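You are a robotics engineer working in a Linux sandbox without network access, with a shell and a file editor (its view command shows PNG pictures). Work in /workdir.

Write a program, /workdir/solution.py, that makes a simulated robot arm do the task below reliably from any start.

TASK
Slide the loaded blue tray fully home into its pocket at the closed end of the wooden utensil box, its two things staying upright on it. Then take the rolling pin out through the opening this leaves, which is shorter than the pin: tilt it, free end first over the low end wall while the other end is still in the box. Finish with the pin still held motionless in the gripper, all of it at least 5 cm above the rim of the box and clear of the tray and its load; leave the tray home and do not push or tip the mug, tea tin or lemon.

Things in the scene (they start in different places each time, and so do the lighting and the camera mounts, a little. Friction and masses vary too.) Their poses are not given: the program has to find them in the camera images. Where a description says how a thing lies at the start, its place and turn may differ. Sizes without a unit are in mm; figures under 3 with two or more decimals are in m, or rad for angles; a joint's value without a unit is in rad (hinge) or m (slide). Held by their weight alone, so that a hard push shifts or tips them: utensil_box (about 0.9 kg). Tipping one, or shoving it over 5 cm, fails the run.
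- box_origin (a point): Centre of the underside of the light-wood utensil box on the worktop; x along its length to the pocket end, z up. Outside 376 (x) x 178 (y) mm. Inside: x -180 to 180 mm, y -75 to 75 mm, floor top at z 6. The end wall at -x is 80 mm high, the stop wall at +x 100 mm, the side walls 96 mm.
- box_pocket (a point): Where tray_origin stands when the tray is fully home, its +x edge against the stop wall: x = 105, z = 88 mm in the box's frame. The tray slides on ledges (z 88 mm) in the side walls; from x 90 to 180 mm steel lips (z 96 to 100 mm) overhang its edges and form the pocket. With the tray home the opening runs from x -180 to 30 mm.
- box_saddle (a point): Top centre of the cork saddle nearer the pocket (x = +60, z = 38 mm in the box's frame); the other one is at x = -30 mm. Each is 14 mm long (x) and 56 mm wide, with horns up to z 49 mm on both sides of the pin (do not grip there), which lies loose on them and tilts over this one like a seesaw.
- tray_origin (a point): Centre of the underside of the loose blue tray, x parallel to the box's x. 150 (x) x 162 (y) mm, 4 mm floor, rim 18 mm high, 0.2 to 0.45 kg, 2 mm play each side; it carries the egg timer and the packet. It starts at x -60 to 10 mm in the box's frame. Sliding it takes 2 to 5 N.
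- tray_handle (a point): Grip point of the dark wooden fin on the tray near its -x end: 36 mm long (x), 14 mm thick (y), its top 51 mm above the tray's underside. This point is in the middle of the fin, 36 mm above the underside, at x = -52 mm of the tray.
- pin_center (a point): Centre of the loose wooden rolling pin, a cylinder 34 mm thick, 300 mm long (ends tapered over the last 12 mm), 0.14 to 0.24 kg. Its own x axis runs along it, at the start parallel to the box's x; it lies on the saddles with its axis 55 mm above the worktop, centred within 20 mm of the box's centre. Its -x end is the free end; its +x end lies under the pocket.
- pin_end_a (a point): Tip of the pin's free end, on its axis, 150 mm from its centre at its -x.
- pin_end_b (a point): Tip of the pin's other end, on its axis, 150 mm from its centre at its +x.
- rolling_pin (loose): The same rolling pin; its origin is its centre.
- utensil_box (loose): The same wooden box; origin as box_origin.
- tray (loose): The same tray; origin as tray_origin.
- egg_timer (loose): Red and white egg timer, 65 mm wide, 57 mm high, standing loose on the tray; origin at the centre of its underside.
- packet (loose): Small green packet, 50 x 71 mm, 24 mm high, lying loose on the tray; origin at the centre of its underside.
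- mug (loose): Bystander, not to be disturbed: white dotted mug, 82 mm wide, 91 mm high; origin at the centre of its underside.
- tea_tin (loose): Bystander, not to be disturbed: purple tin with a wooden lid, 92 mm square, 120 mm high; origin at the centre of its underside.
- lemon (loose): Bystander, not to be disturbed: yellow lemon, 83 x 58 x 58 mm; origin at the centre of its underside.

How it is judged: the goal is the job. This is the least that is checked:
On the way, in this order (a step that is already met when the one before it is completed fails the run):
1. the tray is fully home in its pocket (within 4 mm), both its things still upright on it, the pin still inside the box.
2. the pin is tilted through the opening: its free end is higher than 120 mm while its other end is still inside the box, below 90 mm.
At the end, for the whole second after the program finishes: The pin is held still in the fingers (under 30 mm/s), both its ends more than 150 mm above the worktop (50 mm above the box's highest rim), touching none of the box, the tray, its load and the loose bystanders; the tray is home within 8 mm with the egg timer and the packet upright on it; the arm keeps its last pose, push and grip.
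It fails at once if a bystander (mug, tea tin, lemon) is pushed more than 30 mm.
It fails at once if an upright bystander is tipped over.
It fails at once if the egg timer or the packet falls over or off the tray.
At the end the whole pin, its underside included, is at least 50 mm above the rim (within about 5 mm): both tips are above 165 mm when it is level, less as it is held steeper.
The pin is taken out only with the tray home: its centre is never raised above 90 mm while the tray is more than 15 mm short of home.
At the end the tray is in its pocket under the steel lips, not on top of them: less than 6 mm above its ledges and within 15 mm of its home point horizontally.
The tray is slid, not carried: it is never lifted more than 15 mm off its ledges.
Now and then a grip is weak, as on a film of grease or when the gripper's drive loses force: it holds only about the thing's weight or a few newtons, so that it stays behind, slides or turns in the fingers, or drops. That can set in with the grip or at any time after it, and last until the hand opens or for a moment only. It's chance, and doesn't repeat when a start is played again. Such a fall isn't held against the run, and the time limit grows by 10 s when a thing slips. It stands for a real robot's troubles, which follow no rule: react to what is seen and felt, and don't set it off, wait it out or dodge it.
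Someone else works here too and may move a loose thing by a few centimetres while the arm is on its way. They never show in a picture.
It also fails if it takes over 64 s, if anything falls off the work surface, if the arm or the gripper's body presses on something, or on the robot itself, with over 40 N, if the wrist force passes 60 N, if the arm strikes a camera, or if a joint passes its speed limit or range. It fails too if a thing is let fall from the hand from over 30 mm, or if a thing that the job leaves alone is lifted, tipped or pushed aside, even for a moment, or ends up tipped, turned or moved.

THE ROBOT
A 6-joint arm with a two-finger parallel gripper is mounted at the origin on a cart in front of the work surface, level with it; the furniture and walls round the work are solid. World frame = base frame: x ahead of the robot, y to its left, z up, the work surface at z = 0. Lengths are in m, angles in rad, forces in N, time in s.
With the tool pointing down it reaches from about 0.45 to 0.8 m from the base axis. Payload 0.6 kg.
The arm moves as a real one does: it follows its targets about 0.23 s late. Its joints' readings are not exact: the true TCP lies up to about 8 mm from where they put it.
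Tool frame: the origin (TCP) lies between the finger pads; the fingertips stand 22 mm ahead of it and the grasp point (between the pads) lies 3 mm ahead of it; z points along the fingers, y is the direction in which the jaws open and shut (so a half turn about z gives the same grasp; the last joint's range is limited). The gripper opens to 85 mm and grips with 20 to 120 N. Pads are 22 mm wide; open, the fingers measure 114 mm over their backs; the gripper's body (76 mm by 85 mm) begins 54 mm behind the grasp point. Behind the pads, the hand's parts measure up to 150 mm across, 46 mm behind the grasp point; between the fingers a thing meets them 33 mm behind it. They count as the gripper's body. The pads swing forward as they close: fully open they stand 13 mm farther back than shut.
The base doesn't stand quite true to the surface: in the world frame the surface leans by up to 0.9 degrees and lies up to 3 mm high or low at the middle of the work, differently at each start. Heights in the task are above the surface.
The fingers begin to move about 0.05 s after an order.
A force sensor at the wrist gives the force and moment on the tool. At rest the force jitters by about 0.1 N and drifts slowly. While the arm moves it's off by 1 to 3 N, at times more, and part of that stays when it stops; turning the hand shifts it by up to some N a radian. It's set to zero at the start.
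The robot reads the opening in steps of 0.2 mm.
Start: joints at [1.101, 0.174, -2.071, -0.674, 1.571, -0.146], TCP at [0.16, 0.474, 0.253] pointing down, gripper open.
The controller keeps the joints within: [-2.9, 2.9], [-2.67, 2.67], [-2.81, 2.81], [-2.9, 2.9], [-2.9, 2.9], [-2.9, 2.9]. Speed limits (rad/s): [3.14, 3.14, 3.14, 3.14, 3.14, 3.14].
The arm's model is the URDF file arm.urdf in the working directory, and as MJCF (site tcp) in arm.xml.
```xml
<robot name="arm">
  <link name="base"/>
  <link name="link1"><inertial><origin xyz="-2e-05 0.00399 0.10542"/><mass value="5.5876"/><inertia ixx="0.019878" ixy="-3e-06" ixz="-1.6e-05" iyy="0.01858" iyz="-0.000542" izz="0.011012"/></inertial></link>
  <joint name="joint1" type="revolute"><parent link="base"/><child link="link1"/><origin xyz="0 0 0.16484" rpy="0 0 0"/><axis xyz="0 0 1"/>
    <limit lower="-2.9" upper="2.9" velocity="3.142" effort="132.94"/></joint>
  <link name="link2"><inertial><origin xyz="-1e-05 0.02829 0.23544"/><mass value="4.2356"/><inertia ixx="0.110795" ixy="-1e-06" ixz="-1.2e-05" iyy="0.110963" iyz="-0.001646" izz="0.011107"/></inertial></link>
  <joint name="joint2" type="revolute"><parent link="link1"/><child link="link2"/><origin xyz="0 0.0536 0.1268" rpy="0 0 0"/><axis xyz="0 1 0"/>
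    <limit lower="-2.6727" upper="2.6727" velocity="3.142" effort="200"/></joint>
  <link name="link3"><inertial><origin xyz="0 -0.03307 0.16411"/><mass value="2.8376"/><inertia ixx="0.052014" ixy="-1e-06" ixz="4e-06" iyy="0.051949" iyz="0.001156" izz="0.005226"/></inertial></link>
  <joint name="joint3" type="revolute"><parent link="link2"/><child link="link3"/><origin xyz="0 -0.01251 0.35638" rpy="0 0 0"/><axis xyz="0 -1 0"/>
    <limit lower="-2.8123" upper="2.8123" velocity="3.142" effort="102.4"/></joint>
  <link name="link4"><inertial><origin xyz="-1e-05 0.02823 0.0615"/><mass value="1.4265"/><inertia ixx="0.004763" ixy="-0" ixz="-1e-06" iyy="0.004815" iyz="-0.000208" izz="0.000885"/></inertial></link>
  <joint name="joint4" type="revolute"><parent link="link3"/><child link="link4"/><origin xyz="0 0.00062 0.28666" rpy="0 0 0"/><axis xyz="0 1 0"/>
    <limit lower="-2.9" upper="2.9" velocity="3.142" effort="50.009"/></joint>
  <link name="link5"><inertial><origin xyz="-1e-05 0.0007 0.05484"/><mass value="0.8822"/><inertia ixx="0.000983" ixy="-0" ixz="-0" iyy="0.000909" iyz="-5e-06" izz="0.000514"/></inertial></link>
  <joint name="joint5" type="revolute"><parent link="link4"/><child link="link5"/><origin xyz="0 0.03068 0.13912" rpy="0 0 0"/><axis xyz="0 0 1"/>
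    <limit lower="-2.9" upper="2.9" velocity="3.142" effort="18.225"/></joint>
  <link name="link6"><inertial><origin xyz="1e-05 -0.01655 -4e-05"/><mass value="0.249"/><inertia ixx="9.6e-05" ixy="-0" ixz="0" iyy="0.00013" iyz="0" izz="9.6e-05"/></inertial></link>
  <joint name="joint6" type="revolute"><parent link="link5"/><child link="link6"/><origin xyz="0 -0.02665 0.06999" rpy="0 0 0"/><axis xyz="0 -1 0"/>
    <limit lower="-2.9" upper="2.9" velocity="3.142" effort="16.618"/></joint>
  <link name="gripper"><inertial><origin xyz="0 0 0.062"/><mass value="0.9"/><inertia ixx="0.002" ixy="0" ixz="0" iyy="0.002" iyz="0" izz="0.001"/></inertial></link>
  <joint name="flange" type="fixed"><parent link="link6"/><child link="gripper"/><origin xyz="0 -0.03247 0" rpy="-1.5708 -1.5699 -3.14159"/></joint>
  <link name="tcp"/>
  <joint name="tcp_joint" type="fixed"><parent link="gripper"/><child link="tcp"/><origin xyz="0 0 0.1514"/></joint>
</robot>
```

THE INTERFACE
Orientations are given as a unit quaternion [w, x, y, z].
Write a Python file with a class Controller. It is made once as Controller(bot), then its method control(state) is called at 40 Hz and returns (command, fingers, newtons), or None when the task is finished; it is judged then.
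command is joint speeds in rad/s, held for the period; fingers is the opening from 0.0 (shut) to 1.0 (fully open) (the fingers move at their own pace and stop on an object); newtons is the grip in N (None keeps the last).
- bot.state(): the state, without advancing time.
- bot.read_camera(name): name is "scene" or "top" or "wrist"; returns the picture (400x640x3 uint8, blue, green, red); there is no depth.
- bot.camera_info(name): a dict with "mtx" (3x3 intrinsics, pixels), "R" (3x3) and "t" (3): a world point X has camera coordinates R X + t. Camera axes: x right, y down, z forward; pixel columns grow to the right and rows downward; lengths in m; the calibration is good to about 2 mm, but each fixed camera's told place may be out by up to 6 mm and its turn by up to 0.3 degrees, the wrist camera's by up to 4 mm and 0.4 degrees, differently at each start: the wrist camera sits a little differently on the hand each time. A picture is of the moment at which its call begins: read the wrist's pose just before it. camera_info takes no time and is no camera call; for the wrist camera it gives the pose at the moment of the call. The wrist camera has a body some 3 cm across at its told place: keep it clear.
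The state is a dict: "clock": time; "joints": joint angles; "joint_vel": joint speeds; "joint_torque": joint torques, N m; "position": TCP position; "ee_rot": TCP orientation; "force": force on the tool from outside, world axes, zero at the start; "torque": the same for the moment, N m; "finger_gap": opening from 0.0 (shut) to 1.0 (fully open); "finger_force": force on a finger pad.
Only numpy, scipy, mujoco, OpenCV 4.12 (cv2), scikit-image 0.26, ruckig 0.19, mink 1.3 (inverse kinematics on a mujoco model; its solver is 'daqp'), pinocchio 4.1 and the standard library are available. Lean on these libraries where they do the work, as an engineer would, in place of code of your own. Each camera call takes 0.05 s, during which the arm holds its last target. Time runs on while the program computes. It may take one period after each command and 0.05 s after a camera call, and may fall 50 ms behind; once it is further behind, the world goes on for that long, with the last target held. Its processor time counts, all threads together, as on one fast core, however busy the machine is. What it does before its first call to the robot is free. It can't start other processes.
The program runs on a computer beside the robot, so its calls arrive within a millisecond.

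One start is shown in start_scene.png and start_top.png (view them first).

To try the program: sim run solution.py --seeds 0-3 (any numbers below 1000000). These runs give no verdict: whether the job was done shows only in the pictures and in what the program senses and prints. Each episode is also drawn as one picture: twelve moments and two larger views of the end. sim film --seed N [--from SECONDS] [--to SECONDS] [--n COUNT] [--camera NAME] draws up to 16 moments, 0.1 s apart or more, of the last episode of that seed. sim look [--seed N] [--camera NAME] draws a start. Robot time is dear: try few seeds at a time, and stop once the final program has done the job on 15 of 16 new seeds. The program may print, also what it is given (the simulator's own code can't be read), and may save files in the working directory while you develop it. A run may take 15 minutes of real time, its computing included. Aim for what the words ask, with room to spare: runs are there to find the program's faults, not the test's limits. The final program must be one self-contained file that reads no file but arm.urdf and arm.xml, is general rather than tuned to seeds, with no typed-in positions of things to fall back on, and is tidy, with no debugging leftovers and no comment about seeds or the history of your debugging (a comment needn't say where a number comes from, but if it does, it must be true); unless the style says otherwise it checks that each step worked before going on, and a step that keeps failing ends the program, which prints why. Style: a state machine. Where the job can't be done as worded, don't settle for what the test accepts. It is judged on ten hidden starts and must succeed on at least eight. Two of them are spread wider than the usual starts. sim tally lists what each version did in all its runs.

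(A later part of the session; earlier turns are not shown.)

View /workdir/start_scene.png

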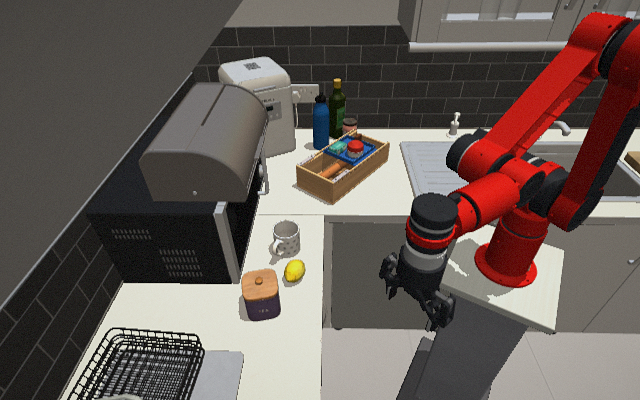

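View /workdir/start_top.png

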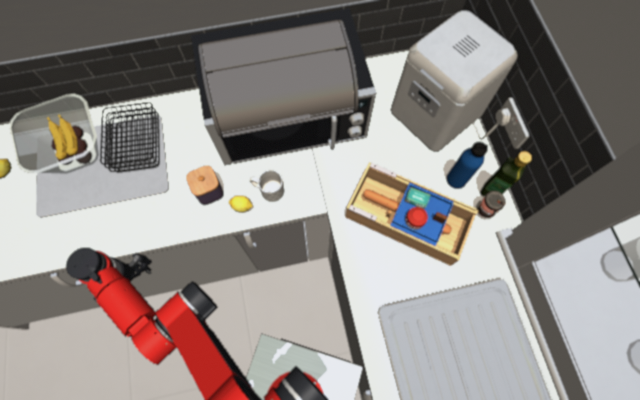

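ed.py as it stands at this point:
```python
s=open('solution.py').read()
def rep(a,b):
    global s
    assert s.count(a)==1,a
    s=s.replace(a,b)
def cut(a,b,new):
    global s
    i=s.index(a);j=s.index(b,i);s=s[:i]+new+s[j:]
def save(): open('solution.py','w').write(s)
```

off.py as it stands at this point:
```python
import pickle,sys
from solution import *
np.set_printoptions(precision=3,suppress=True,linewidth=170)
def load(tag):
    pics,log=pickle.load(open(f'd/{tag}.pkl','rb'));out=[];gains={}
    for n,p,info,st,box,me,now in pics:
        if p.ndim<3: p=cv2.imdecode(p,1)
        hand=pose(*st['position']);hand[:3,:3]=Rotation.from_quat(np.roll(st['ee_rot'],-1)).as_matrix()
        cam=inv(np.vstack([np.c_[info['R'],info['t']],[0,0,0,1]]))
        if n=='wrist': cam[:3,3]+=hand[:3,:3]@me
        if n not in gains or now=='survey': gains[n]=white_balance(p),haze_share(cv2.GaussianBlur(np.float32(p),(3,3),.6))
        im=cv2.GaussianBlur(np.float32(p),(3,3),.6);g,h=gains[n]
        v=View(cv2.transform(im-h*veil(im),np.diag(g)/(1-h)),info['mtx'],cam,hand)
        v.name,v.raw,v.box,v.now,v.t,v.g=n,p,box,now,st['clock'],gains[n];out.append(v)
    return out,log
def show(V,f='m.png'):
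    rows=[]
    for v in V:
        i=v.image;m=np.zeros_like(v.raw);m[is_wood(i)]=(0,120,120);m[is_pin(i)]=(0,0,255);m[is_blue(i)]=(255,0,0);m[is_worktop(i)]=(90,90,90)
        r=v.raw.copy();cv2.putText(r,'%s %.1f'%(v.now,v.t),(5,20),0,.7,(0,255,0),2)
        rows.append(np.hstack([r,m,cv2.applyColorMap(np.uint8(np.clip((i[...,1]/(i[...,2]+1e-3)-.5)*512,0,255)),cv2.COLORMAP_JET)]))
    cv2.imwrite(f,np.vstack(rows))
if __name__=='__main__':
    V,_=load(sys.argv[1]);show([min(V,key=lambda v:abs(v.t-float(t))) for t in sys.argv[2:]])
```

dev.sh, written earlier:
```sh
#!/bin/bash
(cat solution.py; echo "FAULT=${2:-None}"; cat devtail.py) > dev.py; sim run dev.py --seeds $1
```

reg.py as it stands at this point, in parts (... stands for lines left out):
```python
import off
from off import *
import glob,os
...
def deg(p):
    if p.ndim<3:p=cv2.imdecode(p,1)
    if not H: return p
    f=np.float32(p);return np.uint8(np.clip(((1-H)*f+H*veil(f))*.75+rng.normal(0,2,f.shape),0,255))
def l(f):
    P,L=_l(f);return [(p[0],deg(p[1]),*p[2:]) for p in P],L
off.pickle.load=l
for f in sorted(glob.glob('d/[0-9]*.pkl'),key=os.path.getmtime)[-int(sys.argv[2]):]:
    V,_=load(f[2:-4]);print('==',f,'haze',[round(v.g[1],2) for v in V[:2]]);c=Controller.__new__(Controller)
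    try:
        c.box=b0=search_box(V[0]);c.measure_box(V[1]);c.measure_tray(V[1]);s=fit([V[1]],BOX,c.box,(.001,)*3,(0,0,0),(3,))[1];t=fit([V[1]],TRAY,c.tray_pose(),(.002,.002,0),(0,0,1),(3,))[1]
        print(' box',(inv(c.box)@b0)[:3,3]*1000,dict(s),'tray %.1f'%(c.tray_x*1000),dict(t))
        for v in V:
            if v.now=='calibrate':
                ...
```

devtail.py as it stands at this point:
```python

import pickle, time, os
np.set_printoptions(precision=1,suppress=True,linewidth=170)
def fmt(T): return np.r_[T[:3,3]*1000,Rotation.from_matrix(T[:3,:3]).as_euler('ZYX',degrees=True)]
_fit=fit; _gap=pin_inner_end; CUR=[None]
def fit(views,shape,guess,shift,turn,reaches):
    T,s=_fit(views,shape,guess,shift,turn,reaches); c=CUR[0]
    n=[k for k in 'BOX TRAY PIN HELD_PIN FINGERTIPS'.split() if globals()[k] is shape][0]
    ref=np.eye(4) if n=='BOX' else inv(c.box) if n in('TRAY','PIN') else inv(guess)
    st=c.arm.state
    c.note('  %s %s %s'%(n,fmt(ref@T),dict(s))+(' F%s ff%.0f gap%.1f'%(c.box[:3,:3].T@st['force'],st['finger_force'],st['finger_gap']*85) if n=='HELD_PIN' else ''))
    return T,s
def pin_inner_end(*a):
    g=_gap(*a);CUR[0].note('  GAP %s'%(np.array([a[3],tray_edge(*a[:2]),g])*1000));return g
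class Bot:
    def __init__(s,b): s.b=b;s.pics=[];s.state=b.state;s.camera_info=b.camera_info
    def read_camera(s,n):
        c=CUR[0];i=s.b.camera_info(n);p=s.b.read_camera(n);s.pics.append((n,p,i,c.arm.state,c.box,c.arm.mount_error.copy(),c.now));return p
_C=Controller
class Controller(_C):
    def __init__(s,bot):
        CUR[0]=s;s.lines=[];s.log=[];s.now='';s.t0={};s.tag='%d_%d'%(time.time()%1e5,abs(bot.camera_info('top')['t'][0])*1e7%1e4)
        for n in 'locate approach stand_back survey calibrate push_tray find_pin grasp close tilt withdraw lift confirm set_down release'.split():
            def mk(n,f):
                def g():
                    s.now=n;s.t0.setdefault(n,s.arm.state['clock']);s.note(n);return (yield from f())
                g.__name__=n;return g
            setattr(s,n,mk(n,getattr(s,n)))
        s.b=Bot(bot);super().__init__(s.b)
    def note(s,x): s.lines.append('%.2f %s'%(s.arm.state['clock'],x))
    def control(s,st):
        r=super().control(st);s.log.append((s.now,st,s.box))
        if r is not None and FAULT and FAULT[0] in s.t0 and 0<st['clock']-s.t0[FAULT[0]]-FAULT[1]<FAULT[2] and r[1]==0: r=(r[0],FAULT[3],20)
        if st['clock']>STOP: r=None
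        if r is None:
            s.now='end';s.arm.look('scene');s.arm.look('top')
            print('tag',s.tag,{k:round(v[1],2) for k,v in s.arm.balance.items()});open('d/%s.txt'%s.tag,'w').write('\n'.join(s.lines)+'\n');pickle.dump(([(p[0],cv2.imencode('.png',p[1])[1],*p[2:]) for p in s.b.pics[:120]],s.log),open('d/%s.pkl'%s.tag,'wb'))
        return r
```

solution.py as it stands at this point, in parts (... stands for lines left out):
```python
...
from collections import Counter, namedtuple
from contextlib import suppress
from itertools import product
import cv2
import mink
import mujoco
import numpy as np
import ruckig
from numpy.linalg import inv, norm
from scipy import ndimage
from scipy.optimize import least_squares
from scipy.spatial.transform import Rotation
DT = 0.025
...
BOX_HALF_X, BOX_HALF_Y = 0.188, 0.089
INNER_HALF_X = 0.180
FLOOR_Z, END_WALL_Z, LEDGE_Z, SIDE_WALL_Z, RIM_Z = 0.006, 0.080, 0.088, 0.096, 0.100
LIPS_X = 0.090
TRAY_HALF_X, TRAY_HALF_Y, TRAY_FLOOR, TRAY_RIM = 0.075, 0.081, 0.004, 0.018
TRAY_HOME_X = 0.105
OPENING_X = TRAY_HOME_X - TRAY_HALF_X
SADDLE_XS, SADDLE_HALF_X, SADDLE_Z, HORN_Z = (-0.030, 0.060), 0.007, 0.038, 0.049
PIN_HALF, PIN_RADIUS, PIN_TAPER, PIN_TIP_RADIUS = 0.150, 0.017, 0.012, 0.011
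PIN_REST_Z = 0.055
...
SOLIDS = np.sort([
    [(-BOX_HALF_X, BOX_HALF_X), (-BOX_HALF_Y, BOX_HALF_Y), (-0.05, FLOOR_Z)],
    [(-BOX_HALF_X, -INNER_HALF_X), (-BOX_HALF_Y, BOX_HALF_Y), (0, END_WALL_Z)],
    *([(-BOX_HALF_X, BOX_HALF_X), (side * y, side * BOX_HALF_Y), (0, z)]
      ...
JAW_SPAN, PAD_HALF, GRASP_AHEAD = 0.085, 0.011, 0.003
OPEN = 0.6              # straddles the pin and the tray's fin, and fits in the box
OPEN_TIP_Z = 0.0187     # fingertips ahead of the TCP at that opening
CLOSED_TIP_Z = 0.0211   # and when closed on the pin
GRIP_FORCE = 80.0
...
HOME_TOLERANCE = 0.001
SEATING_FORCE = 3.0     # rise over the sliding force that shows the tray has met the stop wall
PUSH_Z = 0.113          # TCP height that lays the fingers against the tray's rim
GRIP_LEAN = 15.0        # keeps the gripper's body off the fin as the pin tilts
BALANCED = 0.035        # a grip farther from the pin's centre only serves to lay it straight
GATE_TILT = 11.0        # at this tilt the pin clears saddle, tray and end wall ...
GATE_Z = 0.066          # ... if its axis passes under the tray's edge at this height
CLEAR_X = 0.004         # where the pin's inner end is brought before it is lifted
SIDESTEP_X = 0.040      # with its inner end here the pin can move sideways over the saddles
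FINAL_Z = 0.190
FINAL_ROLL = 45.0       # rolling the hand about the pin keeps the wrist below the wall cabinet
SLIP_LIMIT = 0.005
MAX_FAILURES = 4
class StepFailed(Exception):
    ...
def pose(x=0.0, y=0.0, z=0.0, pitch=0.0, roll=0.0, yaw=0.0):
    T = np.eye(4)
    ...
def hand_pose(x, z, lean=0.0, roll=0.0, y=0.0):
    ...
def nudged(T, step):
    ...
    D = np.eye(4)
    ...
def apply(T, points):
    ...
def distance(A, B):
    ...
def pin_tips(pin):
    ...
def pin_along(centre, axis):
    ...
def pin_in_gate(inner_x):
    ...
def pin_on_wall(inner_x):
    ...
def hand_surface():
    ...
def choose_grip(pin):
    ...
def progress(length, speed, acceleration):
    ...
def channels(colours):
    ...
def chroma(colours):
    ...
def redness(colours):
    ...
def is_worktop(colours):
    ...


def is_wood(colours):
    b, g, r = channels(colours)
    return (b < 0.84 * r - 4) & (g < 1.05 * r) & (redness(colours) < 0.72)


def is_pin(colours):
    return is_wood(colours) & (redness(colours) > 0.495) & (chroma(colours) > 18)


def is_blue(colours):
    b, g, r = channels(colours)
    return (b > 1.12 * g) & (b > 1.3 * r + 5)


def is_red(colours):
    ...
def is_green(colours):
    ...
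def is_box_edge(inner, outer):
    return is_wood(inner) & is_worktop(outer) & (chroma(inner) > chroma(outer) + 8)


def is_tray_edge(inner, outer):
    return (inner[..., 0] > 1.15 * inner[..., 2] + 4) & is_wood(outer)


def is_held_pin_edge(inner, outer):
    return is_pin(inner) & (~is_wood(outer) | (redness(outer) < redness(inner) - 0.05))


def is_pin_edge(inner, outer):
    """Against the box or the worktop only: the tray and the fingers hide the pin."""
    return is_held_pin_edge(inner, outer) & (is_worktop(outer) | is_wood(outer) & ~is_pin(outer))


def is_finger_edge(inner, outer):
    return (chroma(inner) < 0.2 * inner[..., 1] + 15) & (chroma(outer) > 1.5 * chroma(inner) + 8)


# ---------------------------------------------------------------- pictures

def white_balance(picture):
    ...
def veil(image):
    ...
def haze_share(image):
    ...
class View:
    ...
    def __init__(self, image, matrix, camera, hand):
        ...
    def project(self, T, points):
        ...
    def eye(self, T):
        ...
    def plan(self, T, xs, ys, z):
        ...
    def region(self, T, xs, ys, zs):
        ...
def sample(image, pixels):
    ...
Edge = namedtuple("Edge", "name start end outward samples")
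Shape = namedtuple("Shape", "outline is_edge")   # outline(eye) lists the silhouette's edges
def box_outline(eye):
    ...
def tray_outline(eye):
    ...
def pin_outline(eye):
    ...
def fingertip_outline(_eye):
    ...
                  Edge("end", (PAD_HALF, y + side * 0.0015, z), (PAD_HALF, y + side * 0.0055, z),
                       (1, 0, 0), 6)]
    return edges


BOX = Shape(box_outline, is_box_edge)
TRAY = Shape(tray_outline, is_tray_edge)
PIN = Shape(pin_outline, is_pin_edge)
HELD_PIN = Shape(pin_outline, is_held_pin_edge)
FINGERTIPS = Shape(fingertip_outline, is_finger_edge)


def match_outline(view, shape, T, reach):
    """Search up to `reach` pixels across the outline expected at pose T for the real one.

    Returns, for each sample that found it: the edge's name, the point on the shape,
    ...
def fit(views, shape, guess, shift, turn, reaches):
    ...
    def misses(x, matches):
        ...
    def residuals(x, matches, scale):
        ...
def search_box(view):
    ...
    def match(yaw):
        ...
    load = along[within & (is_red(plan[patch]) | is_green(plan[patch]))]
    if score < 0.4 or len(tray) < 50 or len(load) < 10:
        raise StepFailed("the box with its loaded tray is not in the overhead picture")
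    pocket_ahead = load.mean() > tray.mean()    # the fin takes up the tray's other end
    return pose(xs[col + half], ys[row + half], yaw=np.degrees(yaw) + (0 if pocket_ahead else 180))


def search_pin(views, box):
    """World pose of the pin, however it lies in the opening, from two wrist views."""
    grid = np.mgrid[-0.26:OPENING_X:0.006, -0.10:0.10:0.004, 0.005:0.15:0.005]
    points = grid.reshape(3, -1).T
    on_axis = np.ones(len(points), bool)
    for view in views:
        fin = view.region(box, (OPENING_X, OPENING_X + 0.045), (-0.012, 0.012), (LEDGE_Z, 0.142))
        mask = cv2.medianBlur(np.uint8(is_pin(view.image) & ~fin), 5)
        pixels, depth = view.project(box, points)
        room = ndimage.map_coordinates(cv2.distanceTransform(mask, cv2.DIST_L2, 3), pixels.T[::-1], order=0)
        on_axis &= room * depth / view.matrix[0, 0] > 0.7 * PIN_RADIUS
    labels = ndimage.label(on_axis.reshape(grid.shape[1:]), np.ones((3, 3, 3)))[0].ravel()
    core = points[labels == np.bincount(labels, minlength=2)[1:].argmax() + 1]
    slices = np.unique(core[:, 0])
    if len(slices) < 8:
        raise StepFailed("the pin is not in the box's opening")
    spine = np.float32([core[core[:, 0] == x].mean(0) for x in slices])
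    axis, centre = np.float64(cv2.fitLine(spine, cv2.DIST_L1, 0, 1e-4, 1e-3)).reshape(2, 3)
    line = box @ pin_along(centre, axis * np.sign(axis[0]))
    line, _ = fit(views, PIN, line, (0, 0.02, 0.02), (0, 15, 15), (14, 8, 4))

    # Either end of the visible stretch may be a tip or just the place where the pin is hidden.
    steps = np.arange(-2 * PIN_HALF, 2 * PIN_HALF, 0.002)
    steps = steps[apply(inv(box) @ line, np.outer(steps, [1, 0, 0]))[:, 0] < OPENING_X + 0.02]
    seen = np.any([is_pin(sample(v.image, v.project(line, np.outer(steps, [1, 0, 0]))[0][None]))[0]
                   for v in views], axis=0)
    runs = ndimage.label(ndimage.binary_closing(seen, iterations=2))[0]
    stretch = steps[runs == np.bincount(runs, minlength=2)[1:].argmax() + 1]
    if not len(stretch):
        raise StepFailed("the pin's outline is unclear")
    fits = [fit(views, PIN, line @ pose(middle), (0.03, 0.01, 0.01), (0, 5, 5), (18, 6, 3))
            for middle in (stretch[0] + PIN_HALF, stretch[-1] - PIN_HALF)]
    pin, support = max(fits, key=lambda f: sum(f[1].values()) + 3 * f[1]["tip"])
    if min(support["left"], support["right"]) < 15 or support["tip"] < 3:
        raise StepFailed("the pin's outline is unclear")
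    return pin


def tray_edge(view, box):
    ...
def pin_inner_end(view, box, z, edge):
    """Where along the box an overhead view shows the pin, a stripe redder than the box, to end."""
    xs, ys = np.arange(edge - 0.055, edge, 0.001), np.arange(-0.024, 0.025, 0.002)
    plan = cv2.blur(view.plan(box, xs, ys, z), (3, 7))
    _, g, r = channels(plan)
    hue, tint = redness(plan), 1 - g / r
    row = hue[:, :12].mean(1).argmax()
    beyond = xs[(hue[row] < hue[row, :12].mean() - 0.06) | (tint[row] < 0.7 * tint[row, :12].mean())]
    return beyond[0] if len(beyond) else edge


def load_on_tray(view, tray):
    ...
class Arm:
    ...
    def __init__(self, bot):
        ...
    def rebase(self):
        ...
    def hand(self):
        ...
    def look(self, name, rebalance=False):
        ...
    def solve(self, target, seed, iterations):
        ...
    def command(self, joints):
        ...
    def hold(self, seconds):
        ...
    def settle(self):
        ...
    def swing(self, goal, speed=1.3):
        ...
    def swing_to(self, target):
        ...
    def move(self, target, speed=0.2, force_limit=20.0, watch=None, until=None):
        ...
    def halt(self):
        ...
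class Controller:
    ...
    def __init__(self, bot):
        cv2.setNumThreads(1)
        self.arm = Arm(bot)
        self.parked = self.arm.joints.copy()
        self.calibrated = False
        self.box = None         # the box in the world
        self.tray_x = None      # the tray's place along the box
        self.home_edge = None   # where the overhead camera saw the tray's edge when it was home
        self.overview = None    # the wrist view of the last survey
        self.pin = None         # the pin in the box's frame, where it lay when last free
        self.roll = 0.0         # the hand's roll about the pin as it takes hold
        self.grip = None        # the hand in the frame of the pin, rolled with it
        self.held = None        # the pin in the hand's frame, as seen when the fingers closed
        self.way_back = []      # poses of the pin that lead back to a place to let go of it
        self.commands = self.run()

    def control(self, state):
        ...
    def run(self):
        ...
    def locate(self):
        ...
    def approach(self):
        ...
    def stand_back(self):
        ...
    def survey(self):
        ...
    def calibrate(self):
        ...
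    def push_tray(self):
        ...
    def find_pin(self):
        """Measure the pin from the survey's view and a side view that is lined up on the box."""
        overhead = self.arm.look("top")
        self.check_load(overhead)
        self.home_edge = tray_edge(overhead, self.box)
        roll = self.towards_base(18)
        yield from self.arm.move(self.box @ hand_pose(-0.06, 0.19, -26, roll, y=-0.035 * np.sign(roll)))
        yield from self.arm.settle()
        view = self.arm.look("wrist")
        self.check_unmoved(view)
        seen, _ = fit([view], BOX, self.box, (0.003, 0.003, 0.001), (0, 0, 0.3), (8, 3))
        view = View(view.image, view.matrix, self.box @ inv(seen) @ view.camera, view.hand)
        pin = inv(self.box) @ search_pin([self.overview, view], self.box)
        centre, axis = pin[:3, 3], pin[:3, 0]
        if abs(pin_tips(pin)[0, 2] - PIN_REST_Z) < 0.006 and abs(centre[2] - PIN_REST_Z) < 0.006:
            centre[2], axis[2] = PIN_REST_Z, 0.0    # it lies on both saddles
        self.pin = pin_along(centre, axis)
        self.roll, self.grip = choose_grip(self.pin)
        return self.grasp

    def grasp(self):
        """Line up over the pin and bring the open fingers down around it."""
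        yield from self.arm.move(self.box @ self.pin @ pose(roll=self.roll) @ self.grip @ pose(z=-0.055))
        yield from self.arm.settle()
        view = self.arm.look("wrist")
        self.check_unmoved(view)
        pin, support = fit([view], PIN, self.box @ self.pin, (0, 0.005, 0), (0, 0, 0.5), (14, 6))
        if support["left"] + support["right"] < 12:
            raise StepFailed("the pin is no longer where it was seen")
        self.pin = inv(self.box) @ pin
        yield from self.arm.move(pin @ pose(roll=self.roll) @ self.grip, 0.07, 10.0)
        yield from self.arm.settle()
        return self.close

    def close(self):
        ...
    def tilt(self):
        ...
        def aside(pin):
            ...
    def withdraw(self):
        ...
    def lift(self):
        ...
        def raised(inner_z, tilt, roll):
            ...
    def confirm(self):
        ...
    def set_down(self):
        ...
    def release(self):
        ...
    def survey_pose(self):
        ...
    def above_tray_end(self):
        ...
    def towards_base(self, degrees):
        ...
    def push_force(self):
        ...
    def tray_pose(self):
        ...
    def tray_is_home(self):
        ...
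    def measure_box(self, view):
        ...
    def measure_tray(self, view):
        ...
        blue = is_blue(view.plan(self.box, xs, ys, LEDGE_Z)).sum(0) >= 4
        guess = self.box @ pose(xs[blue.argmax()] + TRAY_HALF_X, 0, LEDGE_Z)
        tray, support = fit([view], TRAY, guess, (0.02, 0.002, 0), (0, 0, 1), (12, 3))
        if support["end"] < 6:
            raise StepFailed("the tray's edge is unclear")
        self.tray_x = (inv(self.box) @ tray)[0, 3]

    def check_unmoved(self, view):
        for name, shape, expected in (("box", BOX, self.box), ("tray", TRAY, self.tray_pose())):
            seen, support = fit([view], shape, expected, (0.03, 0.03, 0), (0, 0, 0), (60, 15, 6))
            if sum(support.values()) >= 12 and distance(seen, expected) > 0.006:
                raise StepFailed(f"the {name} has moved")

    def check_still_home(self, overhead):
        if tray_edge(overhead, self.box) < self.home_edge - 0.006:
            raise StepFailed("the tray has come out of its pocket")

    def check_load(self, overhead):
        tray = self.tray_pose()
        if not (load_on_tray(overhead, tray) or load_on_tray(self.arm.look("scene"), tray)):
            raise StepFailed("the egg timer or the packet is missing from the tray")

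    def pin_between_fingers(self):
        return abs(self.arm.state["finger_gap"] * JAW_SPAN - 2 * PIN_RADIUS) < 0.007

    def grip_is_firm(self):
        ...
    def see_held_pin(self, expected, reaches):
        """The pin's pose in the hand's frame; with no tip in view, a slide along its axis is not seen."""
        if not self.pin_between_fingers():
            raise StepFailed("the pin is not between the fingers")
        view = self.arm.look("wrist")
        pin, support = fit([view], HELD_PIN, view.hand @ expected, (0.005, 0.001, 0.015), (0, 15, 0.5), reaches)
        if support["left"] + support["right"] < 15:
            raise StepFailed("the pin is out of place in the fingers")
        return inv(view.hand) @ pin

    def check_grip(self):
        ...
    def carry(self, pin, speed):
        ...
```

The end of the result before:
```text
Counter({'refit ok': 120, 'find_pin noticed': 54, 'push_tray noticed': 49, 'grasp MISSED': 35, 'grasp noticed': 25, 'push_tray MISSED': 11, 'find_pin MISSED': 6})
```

```bash
cd /workdir; python3 - <<'E'
from ed import *
cut("    def check_unmoved","    def check_still_home",'''    def check_unmoved(self, view):
        """The box's outline must be where it was, and so must the tray's if it is in view."""
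        _, in_place = fit([view], BOX, self.box, (0.002, 0.002, 0), (0, 0, 0.3), (8,))
        if sum(in_place.values()) < 12:
            raise StepFailed("the box has moved")
        for name, shape, expected in (("box", BOX, self.box), ("tray", TRAY, self.tray_pose())):
            seen, support = fit([view], shape, expected, (0.05, 0.05, 0), (0, 0, 5), (100, 30, 6))
            offset = (inv(expected) @ seen)[:3, 3]
            if (support["end"] >= 6 and abs(offset[0]) > 0.006
                    or support["left"] + support["right"] >= 12 and abs(offset[1]) > 0.008):
                raise StepFailed(f"the {name} has moved")

''')
save()
E
cat > t8.py <<'E'
from off import *
import glob,os
rng=np.random.default_rng(1);C=Counter();F=sorted(glob.glob('d/[0-9]*.pkl'),key=os.path.getmtime)
for f in F:
    V,_=load(f[2:-4]);W=[v for v in V if v.name=='wrist'];c=Controller.__new__(Controller)
    c.box=search_box(V[0]);c.measure_box(W[0]);c.measure_tray(W[0]);tx=c.tray_x
    L=[([v for v in W if v.now=='push_tray'][0],tx)]+[(v,.106) for v in W if v.now in('find_pin','grasp')]
    for v,t in L:
        c.box=v.box;c.tray_x=t
        try: c.check_unmoved(v);C['quiet']+=1
        except StepFailed as e: print('FALSE ALARM',f,v.t,e)
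    for k in range(10 if f in F[-6:] else 0):
        a=rng.uniform(0,6.28);r=rng.uniform(.02,.05);D=pose(r*np.cos(a),r*np.sin(a),yaw=rng.uniform(-8,8))
        for v,t in L:
            c.box=v.box@D;c.tray_x=t
            try: c.check_unmoved(v);C[v.now+' MISSED']+=1;print(v.now,D[:2,3])
            except StepFailed: C[v.now+' noticed']+=1
print(C)
E
python3 t8.py
```

```text
FALSE ALARM d/16976_1088.pkl 5.025 the box has moved
Counter({'quiet': 82, 'push_tray noticed': 60, 'find_pin noticed': 60, 'grasp noticed': 60})
```

```bash
cd /workdir; md5sum solution.py; sim run solution.py --seeds 1000-1007
```

```text
df5af91883b7d522b27c3e879ca7e411  solution.py
seed 1000: ran (23.2 s)
  peaks (forces smoothed over 0.04 s; joint_speed as a share of its limit): {'wrist_N': 6.59, 'joint_speed': 0.41}
  printed:
    12.7 s: find_pin failed: the pin's outline is unclear
    15.8 s: find_pin failed: the pin's outline is unclear
    18.8 s: find_pin failed: the pin's outline is unclear
    21.9 s: find_pin failed: the pin's outline is unclear
    Giving up: find_pin has failed 4 times.
seed 1001: ran (26.3 s)
  peaks (forces smoothed over 0.04 s; joint_speed as a share of its limit): {'wrist_N': 4.36, 'joint_speed': 0.47}
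  printed:
    Done: the tray is home and the pin is held above the box.
seed 1002: ran (34.83 s)
  peaks (forces smoothed over 0.04 s; joint_speed as a share of its limit): {'wrist_N': 8.43, 'joint_speed': 0.41}
  printed:
    17.0 s: tilt failed: the pin has slipped 12 mm in the fingers
    Done: the tray is home and the pin is held above the box.
seed 1003: ran (25.67 s)
  peaks (forces smoothed over 0.04 s; joint_speed as a share of its limit): {'wrist_N': 5.48, 'joint_speed': 0.42}
  printed:
    16.3 s: close failed: the grip is weak
    Done: the tray is home and the pin is held above the box.
seed 1004: ran (24.95 s)
  peaks (forces smoothed over 0.04 s; joint_speed as a share of its limit): {'wrist_N': 4.63, 'joint_speed': 0.41}
  printed:
    Done: the tray is home and the pin is held above the box.
seed 1005: ran (25.65 s)
  peaks (forces smoothed over 0.04 s; joint_speed as a share of its limit): {'wrist_N': 4.29, 'joint_speed': 0.41}
  printed:
    16.2 s: close failed: the grip is weak
    Done: the tray is home and the pin is held above the box.
seed 1006: ran (26.05 s)
  peaks (forces smoothed over 0.04 s; joint_speed as a share of its limit): {'wrist_N': 4.15, 'joint_speed': 0.41}
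  printed:
    Done: the tray is home and the pin is held above the box.
seed 1007: ran (23.85 s)
  peaks (forces smoothed over 0.04 s; joint_speed as a share of its limit): {'wrist_N': 4.15, 'joint_speed': 0.41}
  printed:
    13.3 s: find_pin failed: the pin's outline is unclear
    16.4 s: find_pin failed: the pin's outline is unclear
    19.4 s: find_pin failed: the pin's outline is unclear
    22.5 s: find_pin failed: the pin's outline is unclear
    Giving up: find_pin has failed 4 times.
seed 1000 drawn, picture: /workdir/pics/film_39_1000.png
seed 1001 drawn, picture: /workdir/pics/film_39_1001.png
seed 1002 drawn, picture: /workdir/pics/film_39_1002.png
seed 1003 drawn, picture: /workdir/pics/film_39_1003.png
seed 1004 drawn, picture: /workdir/pics/film_39_1004.png
seed 1005 drawn, picture: /workdir/pics/film_39_1005.png
seed 1006 drawn, picture: /workdir/pics/film_39_1006.png
seed 1007 drawn, picture: /workdir/pics/film_39_1007.png
8 run
```

```bash
cd /workdir; ./dev.sh 1000 None 13.2 >/dev/null; ./dev.sh 1007 None 13.7 >/dev/null; for t in $(ls -t d/*.txt|head -2); do grep PIN $t; done; python3 - <<'E'
from off import *
import glob,os
R=[]
for f in sorted(glob.glob('d/*.txt'),key=os.path.getmtime)[-2:]:
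    V,_=load(f[2:-4]);print(f)
    for v in [v for v in V if v.name=='wrist'][-2:]:
        i=v.image;m=np.zeros_like(v.raw);m[is_wood(i)]=(0,120,120);m[is_pin(i)]=(0,0,255)
        R.append(np.hstack([v.raw,m,cv2.applyColorMap(np.uint8(np.clip((redness(i)-.3)/.45*255,0,255)),cv2.COLORMAP_JET)]))
        p=redness(v.plan(v.box,np.arange(-.12,-.04,.002),np.arange(-.012,.013,.002),.06));b=redness(v.plan(v.box,np.arange(-.17,-.04,.002),np.r_[-.07:-.03:.002,.03:.07:.002],.06))
        print(v.g,np.percentile(p,[2,50,98]),np.percentile(b,[2,50,90,98]))
cv2.imwrite('m.png',np.vstack(R))
E
```

View /workdir/m.png

```text
13.32   PIN [-76.5   0.1  56.1   0.   -0.4  -0. ] {'left': 38, 'right': 9}
13.32   PIN [-32.8   0.2  56.6  -0.   -0.   -0. ] {'left': 35, 'right': 7, 'tip': 6}
13.32   PIN [-104.5    0.1   56.1    0.    -0.4   -0. ] {'left': 38, 'right': 9}
12.72   PIN [-109.     0.1   55.6   -0.    -0.3    0. ] {'left': 58, 'right': 55}
12.72   PIN [-38.8   0.1  55.9  -0.   -0.3   0. ] {'left': 57, 'right': 53}
12.72   PIN [-104.9    0.1   55.6   -0.    -0.2    0. ] {'left': 58, 'right': 53}
d/19300_5186.txt
(array([1.069, 1.   , 0.995], dtype=float32), 0.0) [0.577 0.59  0.606] [0.3   0.472 0.487 0.503]
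(array([1.069, 1.   , 0.995], dtype=float32), 0.0) [0.58  0.59  0.602] [0.    0.472 0.584 1.   ]
d/19332_9453.txt
(array([1.034, 1.   , 1.   ], dtype=float32), 0.0) [0.526 0.536 0.547] [0.173 0.458 0.504 0.513]
(array([1.034, 1.   , 1.   ], dtype=float32), 0.0) [0.525 0.535 0.545] [0.    0.382 0.505 0.659]
```

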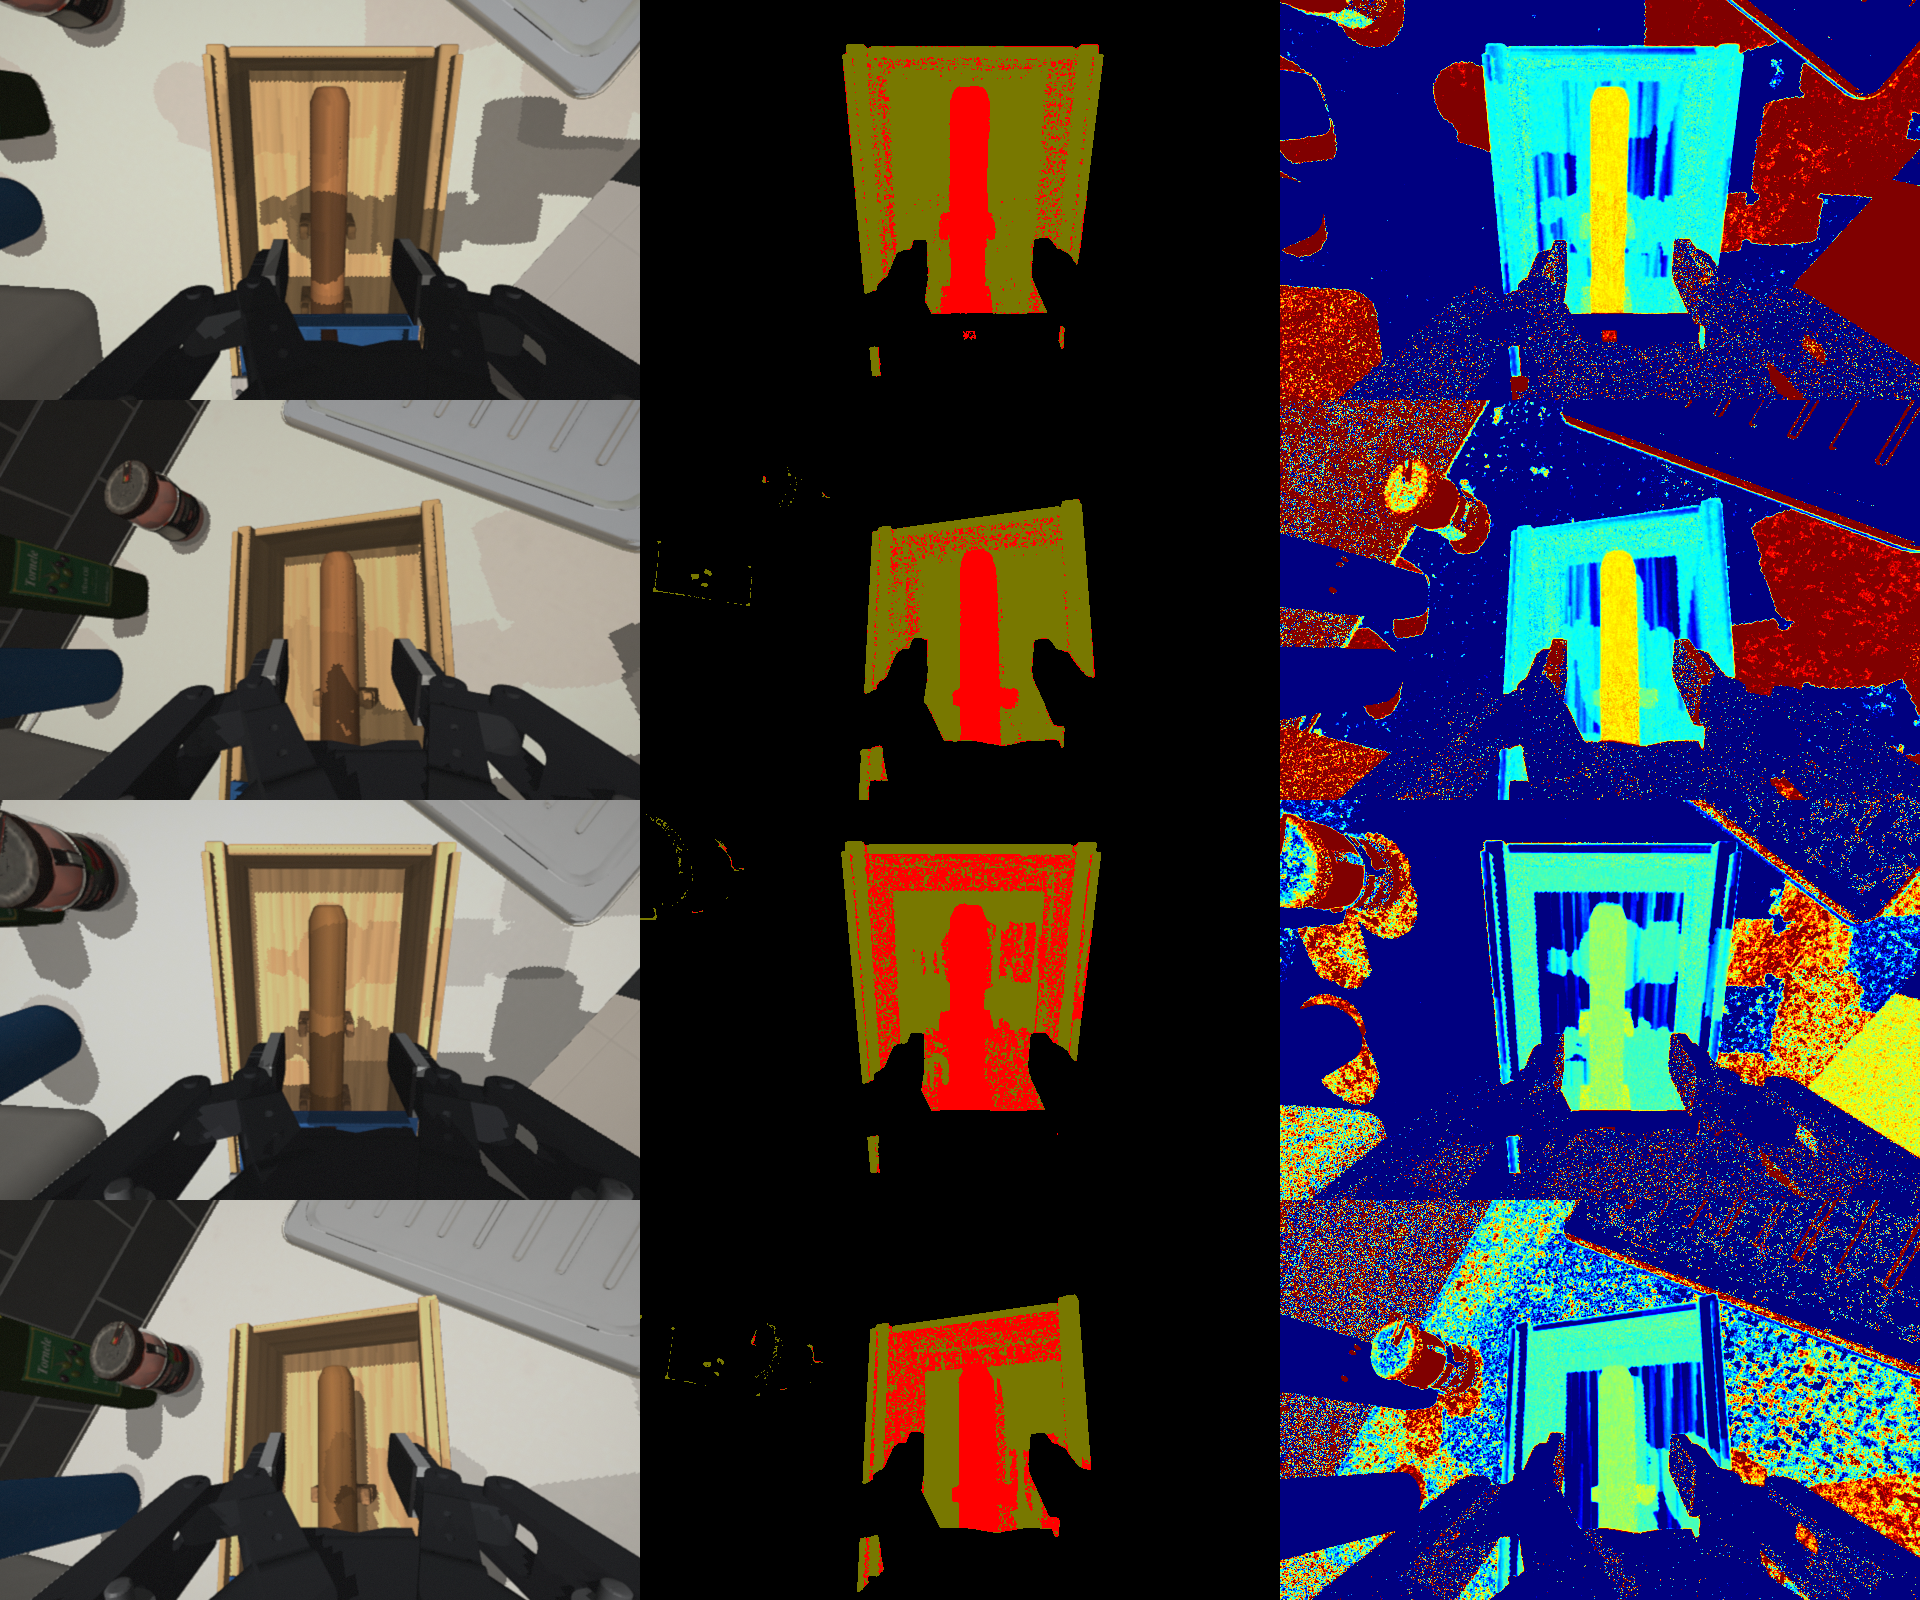

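```bash
cd /workdir; python3 - <<'E'
from ed import *
cut("def is_pin(colours)","def is_blue","")
cut("def is_held_pin_edge","def is_finger_edge","")
rep("PIN = Shape(pin_outline, is_pin_edge)\nHELD_PIN = Shape(pin_outline, is_held_pin_edge)\n","")
rep('''def search_pin(views, box):
''','''class PinLook:
    """Tells the pin's wood from the box's, as learned from a view of the pin on its saddles."""

    def __init__(self, view, box):
        def samples(ys):
            colours = view.plan(box, np.arange(-0.115, 0.02, 0.002), ys, PIN_REST_Z)
            return self.features(colours[is_wood(colours)])

        pin, wood = samples(np.arange(-0.012, 0.013, 0.002)), samples(np.r_[-0.1:-0.03:0.002, 0.03:0.1:0.002])
        if min(len(pin), len(wood)) < 200:
            raise StepFailed("the inside of the box is not in view")
        self.wood = np.percentile(wood, 75, axis=0)     # glare only ever lowers both features
        self.difference = np.maximum(np.median(pin, axis=0) - self.wood, 1e-3)
        merit = (self.difference / (pin.std(axis=0) + [0.01, 0.025])) ** 2
        if merit.sum() < 1:
            raise StepFailed("no pin shows on the saddles")
        self.weights = merit / merit.sum()
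        self.lying, self.held = Shape(pin_outline, self.is_lying_edge), Shape(pin_outline, self.is_held_edge)

    @staticmethod
    def features(colours):
        """Hue and saturation."""
        return np.stack([redness(colours), chroma(colours) / np.maximum(colours[..., 2], 1)], axis=-1)

    def likeness(self, colours):
        """About 0 for the box's wood and 1 for the pin's."""
        return np.clip((self.features(colours) - self.wood) / self.difference, -0.2, 1.2) @ self.weights

    def mask(self, image):
        mask = cv2.medianBlur(np.uint8(is_wood(image) & (self.likeness(image) > 0.5)), 5)
        return cv2.morphologyEx(mask, cv2.MORPH_OPEN, np.ones((9, 9), np.uint8))

    def is_held_edge(self, inner, outer):
        likeness = self.likeness(inner)
        return is_wood(inner) & (likeness > 0.3) & (~is_wood(outer) | (self.likeness(outer) < likeness - 0.4))

    def is_lying_edge(self, inner, outer):
        """Against the box or the worktop only: the tray and the fingers hide the pin."""
        behind = is_worktop(outer) | is_wood(outer) & (self.likeness(outer) < 0.5)
        return self.is_held_edge(inner, outer) & (self.likeness(inner) > 0.5) & behind


def search_pin(views, box, look):
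''')
rep('''    for view in views:
        fin =''','''    masks = [look.mask(view.image) for view in views]
    for view, mask in zip(views, masks):
        fin =''')
rep("        mask = cv2.medianBlur(np.uint8(is_pin(view.image) & ~fin), 5)\n","        mask[fin] = 0\n")
rep("fit(views, PIN, line, (0,","fit(views, look.lying, line, (0,")
cut("    seen = np.any([is_pin","    runs =",'''    seen = np.any([sample(mask, view.project(line, np.outer(steps, [1, 0, 0]))[0][None])[0]
                   for view, mask in zip(views, masks)], axis=0)
''')
cut("    fits = [fit(views, PIN","    pin, support = max",'''    middles = [stretch[0] + PIN_HALF + excess for excess in (0.0, 0.02, 0.04)] + [stretch[-1] - PIN_HALF]
    fits = [fit(views, look.lying, line @ pose(middle), (0.03, 0.01, 0.01), (0, 5, 5), (18, 6, 3))
            for middle in middles]
''')
rep('if min(support["left"], support["right"]) < 15 or','if min(support["left"], support["right"]) < 10 or')
rep("        pin = inv(self.box) @ search_pin([self.overview, view], self.box)","        self.pin_look = self.pin_look or PinLook(self.overview, self.box)\n        pin = inv(self.box) @ search_pin([self.overview, view], self.box, self.pin_look)")
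rep("fit([view], PIN, self.box @ self.pin, (0, 0.005, 0), (0, 0, 0.5), (14, 6))","fit([view], self.pin_look.lying, self.box @ self.pin, (0, 0.005, 0), (0, 0, 0.5), (14, 6))")
rep("fit([view], HELD_PIN, view.hand @ expected, (0.005","fit([view], self.pin_look.held, view.hand @ expected,\n                           (0.005")
rep("        self.pin = None  ","        self.pin_look = None    # how the pin's colour differs from the box's\n        self.pin = None  ")
rep("mean() - 0.06) | (tint[row] < 0.7 *","mean() - 0.05) | (tint[row] < 0.83 *")
save()
d=open('devtail.py').read().replace("n=[k for k in 'BOX TRAY PIN HELD_PIN FINGERTIPS'.split() if globals()[k] is shape][0]","n=([k for k in 'BOX TRAY FINGERTIPS'.split() if globals()[k] is shape] or ['PIN' if shape is c.pin_look.lying else 'HELD_PIN'])[0]");open('devtail.py','w').write(d)
E
cat > reg2.py <<'E'
from off import *
import glob,os,time
np.set_printoptions(precision=1)
MODE=sys.argv[1]
for f in sorted(glob.glob('d/[0-9]*.pkl'),key=os.path.getmtime):
    if f[2:7] in('16976','17415','17414','18200'): continue
    V,_=load(f[2:-4]);W=[v for v in V if v.name=='wrist'];a=[v for v in W if v.now=='push_tray'][-1];box=[v for v in W if v.now=='find_pin'][0].box
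    L=PinLook(a,box)
    if MODE!='0':   # give the box's wood the pin's hue, optionally with uncorrected haze
        for v in W:
            i=v.image;w=cv2.GaussianBlur(np.float32(is_wood(i)&(L.mask(i)==0)),(3,3),.8);i[...,1]-=w*L.difference[0]*(i[...,2]-i[...,0])
            if MODE=='2': v.image=np.float32(.88*i+.12*veil(i))
        L=PinLook(a,box)
    out='%s d%s w%s'%(f[2:-4],L.difference*100,L.weights)
    try:
        for a,b in zip(W,W[1:]):
            if b.now=='find_pin':
                seen,_=fit([b],BOX,b.box,(.003,.003,.001),(0,0,.3),(8,3));bx=b.box;b=View(b.image,b.matrix,bx@inv(seen)@b.camera,b.hand)
                p=search_pin([a,b],bx,L);s=fit([a,b],L.lying,p,(.001,)*3,(0,0,0),(3,))[1];out+=' pin%s %d/%d/%d'%((inv(bx)@p)[:3,3]*1000,s['left'],s['right'],s['tip'])
            elif b.now=='grasp': s=fit([b],L.lying,p,(0,.005,0),(0,0,.5),(14,6))[1];out+=' hover %d'%(s['left']+s['right'])
        sl=[];T=inv(hand_pose(0,0,15)@pose(z=-.003));ref=None
        for v in W:
            if v.now not in('tilt','withdraw','lift','confirm') or v.t>27: continue
            p,s=fit([v],L.held,v.hand@(T if ref is None else ref),(.005,.001,.015),(0,15,.5),(10,3));p=inv(v.hand)@p
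            if ref is None: ref=p
            M=[[-.08,0,0],[0,0,0]];sl.append((norm(apply(p,M)-apply(ref,M),axis=1).max()*1000,s['left']+s['right']))
        if sl: sl=np.array(sl);out+=' slip %.1f sup %d'%(sl[:,0].max(),sl[:,1].min())
        for v in V:
            if v.name=='top' and v.now=='withdraw' and MODE=='0':
                e=tray_edge(v,v.box);out+=' gap %d'%(1000*(e-pin_inner_end(v,v.box,GATE_Z,e)))
        if MODE=='0':
            c=Controller.__new__(Controller);c.box=search_box(V[0]);c.measure_box(V[1]);c.measure_tray(V[1]);b=c.box@pose(c.tray_x-.105);e=tray_edge(V[0],b)
            out+=' under(%d) %d'%(c.tray_x*1000,1000*(e-pin_inner_end(V[0],b,.06,e)))
    except StepFailed as e: out+=' FAILED %s'%e
    print(out)
E
for m in 0 1 2; do python3 reg2.py $m > r$m.txt 2>&1 & done; wait; tail -n 20 r?.txt
```

```text
==> r0.txt <==
16445_3939 d[11.  13.3] w[0.8 0.2] pin[ 6.4  0.7 56.8] 49/32/12 hover 42 slip 1.1 sup 30 gap 24 under(-16) 55
16445_3192 d[11.3 16.3] w[0.7 0.3] pin[-4.5  0.2 55.7] 55/55/6 hover 53 slip 1.5 sup 32 gap 31 under(-19) 0
16868_495 d[13.5 12.9] w[0.8 0.2] pin[12.4 -0.  55.7] 42/29/12 hover 43 slip 2.3 sup 32 gap 35 under(-31) 1
17363_1088 d[ 9.5 12. ] w[0.8 0.2] pin[-9.9  0.2 56.4] 63/64/12 hover 71 slip 0.9 sup 45 gap 27 under(-14) 6
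18290_825 d[ 4.8 14.3] w[0.4 0.6] pin[ 5.4 -0.1 55.3] 55/53/10 hover 65 pin[-64.6 -57.5  63.6] 44/72/6 hover 42 pin[-97.    0.7  75.8] 91/89/12 hover 83 slip 1.6 sup 48 gap 24 gap 24 under(-50) 0
18290_9097 d[10.9 10.6] w[0.9 0.1] pin[12.6  0.2 56.9] 58/57/12 hover 64 pin[-74.6 -55.3  66.2] 59/89/6 hover 29 pin[-65.9 -54.8  64.3] 55/83/12 hover 56 pin[-105.1   -0.1   78.6] 92/92/11 hover 87 slip 0.6 sup 48 gap 28 gap 28 under(-6) 0
18442_8715 d[16.5 13.7] w[0.9 0.1] pin[-8.8  0.4 56.7] 55/49/12 hover 48 slip 0.6 sup 39 gap 27 under(-12) 0
18442_4664 d[16.2 13. ] w[0.9 0.1] pin[ 4.6  0.1 55.3] 50/42/12 hover 36 slip 1.4 sup 41 gap 25 under(-4) 1
18442_3400 d[10.5 15.4] w[0.7 0.3] pin[13.7  0.1 55.8] 48/40/8 hover 57 slip 1.4 sup 41 gap 26 under(-18) 0
18442_7660 d[14.  16.3] w[0.8 0.2] pin[-3.6  0.1 56.2] 62/58/7 hover 68 slip 0.8 sup 43 gap 27 under(-11) 3
18535_9751 d[11.8 15.9] w[0.8 0.2] pin[-17.2  -0.4  53.5] 57/54/9 hover 51 slip 2.6 sup 37 gap 29 under(-52) 6
18524_7584 d[11.1 17. ] w[0.7 0.3] pin[16.5  0.1 55.4] 51/41/12 hover 61 slip 0.9 sup 44 gap 29 under(-25) 55
19300_5186 d[10.8 12.9] w[0.8 0.2] pin[-11.5   0.2  56.2] 65/57/12 under(-23) 0
19332_9453 d[ 3.9 13.5] w[0.3 0.7] pin[ 4.   0.1 56.1] 49/51/11 under(-18) 55

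==> r1.txt <==
16445_3939 d[ 0.1 13.3] w[0. 1.] pin[ 5.9 -1.6 50.2] 34/39/12 hover 36 slip 3.9 sup 30
16445_3192 d[ 0.1 16.3] w[0. 1.] pin[-4.5  0.3 55.8] 62/54/6 hover 58 slip 1.6 sup 42
16868_495 d[ 0.1 12.9] w[0. 1.] pin[12.4  0.1 56.4] 48/37/12 hover 49 slip 2.5 sup 34
17363_1088 d[ 0.1 12. ] w[0. 1.] pin[-9.8  0.2 56.3] 63/60/12 hover 63 slip 1.5 sup 28
18290_825 d[ 0.1 14.3] w[0. 1.] pin[ 5.4 -0.1 55.1] 55/53/10 hover 64 pin[-64.6 -57.6  63.4] 46/69/6 hover 42 pin[-97.    0.7  75.8] 90/90/12 hover 80 slip 1.8 sup 48
18290_9097 d[ 0.1 10.6] w[0. 1.] pin[12.6  0.2 56.9] 57/57/12 hover 64 pin[-74.6 -55.3  66.1] 60/86/6 hover 29 pin[-65.9 -54.9  64.2] 53/80/12 hover 56 pin[-105.1   -0.1   78.5] 91/91/10 hover 88 slip 0.6 sup 48
18442_8715 d[ 0.1 13.7] w[0. 1.] pin[-8.8  0.6 57.5] 60/48/12 hover 50 slip 0.8 sup 42
18442_4664 d[ 0.1 13. ] w[0. 1.] pin[ 4.6  0.1 55.5] 56/42/12 hover 59 slip 1.2 sup 46
18442_3400 d[ 0.1 15.4] w[0. 1.] pin[13.8  0.1 56. ] 49/41/6 hover 57 slip 1.2 sup 42
18442_7660 d[ 0.1 16.3] w[0. 1.] pin[-3.6  0.  56.2] 62/56/6 hover 67 slip 0.8 sup 43
18535_9751 d[ 0.1 15.9] w[0. 1.] pin[-17.1  -0.6  52.4] 61/61/9 hover 65 slip 2.7 sup 44
18524_7584 d[ 0.1 17. ] w[0. 1.] pin[16.5  0.  55.3] 51/40/12 hover 61 slip 1.0 sup 42
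19300_5186 d[ 0.1 12.9] w[0. 1.] pin[-11.5   0.2  56.3] 62/54/12
19332_9453 d[ 0.1 13.5] w[0. 1.] pin[ 4.   0.2 56.3] 53/53/11

==> r2.txt <==
16445_3939 d[ 0.1 12.5] w[0. 1.] pin[ 5.9 -1.6 50. ] 34/40/12 hover 35 slip 1.8 sup 27
16445_3192 d[ 0.2 15.4] w[0. 1.] pin[-4.5  0.2 55.9] 59/52/6 hover 58 slip 1.6 sup 39
16868_495 d[ 0.1 12. ] w[0. 1.] pin[12.4  0.1 56.2] 42/36/12 hover 47 slip 2.9 sup 23
17363_1088 d[ 0.1 11.7] w[0. 1.] pin[-9.8  0.2 56.4] 58/55/12 hover 55 slip 1.8 sup 26
18290_825 d[ 0.1 13.8] w[0. 1.] pin[ 5.4 -0.1 55. ] 54/53/10 hover 59 pin[-64.6 -57.6  63.3] 46/66/6 hover 38 pin[-96.9   0.7  75.9] 86/80/11 hover 75 slip 1.8 sup 47
18290_9097 d[ 0.1 10.3] w[0. 1.] pin[12.6  0.2 57. ] 56/56/12 hover 60 pin[-74.6 -55.2  66.1] 60/82/6 hover 29 pin[-65.9 -54.9  64.1] 53/80/12 hover 54 pin[-105.1   -0.1   78.6] 92/87/9 hover 87 slip 0.6 sup 48
18442_8715 d[ 0.1 12.9] w[0. 1.] pin[-8.8  0.4 56.6] 57/46/12 hover 49 slip 0.8 sup 34
18442_4664 d[ 0.1 12.3] w[0. 1.] pin[ 4.6  0.1 55.5] 55/41/12 hover 48 slip 1.4 sup 43
18442_3400 d[ 0.3 15. ] w[0. 1.] pin[13.7  0.1 56.1] 49/43/6 hover 56 slip 1.2 sup 42
18442_7660 d[ 0.2 15.1] w[0. 1.] pin[-3.6  0.  56. ] 61/55/6 hover 68 slip 0.8 sup 43
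18535_9751 d[ 0.1 15.3] w[0. 1.] pin[-17.1  -0.6  52.8] 61/60/9 hover 60 slip 2.6 sup 44
18524_7584 d[ 0.3 16.2] w[0. 1.] pin[16.5  0.1 55.3] 51/37/12 hover 59 slip 0.9 sup 42
19300_5186 d[ 0.1 12.2] w[0. 1.] pin[-11.5   0.1  56.2] 62/54/12
19332_9453 d[ 0.4 12.9] w[0. 1.] pin[ 4.   0.1 56.4] 51/53/11
```

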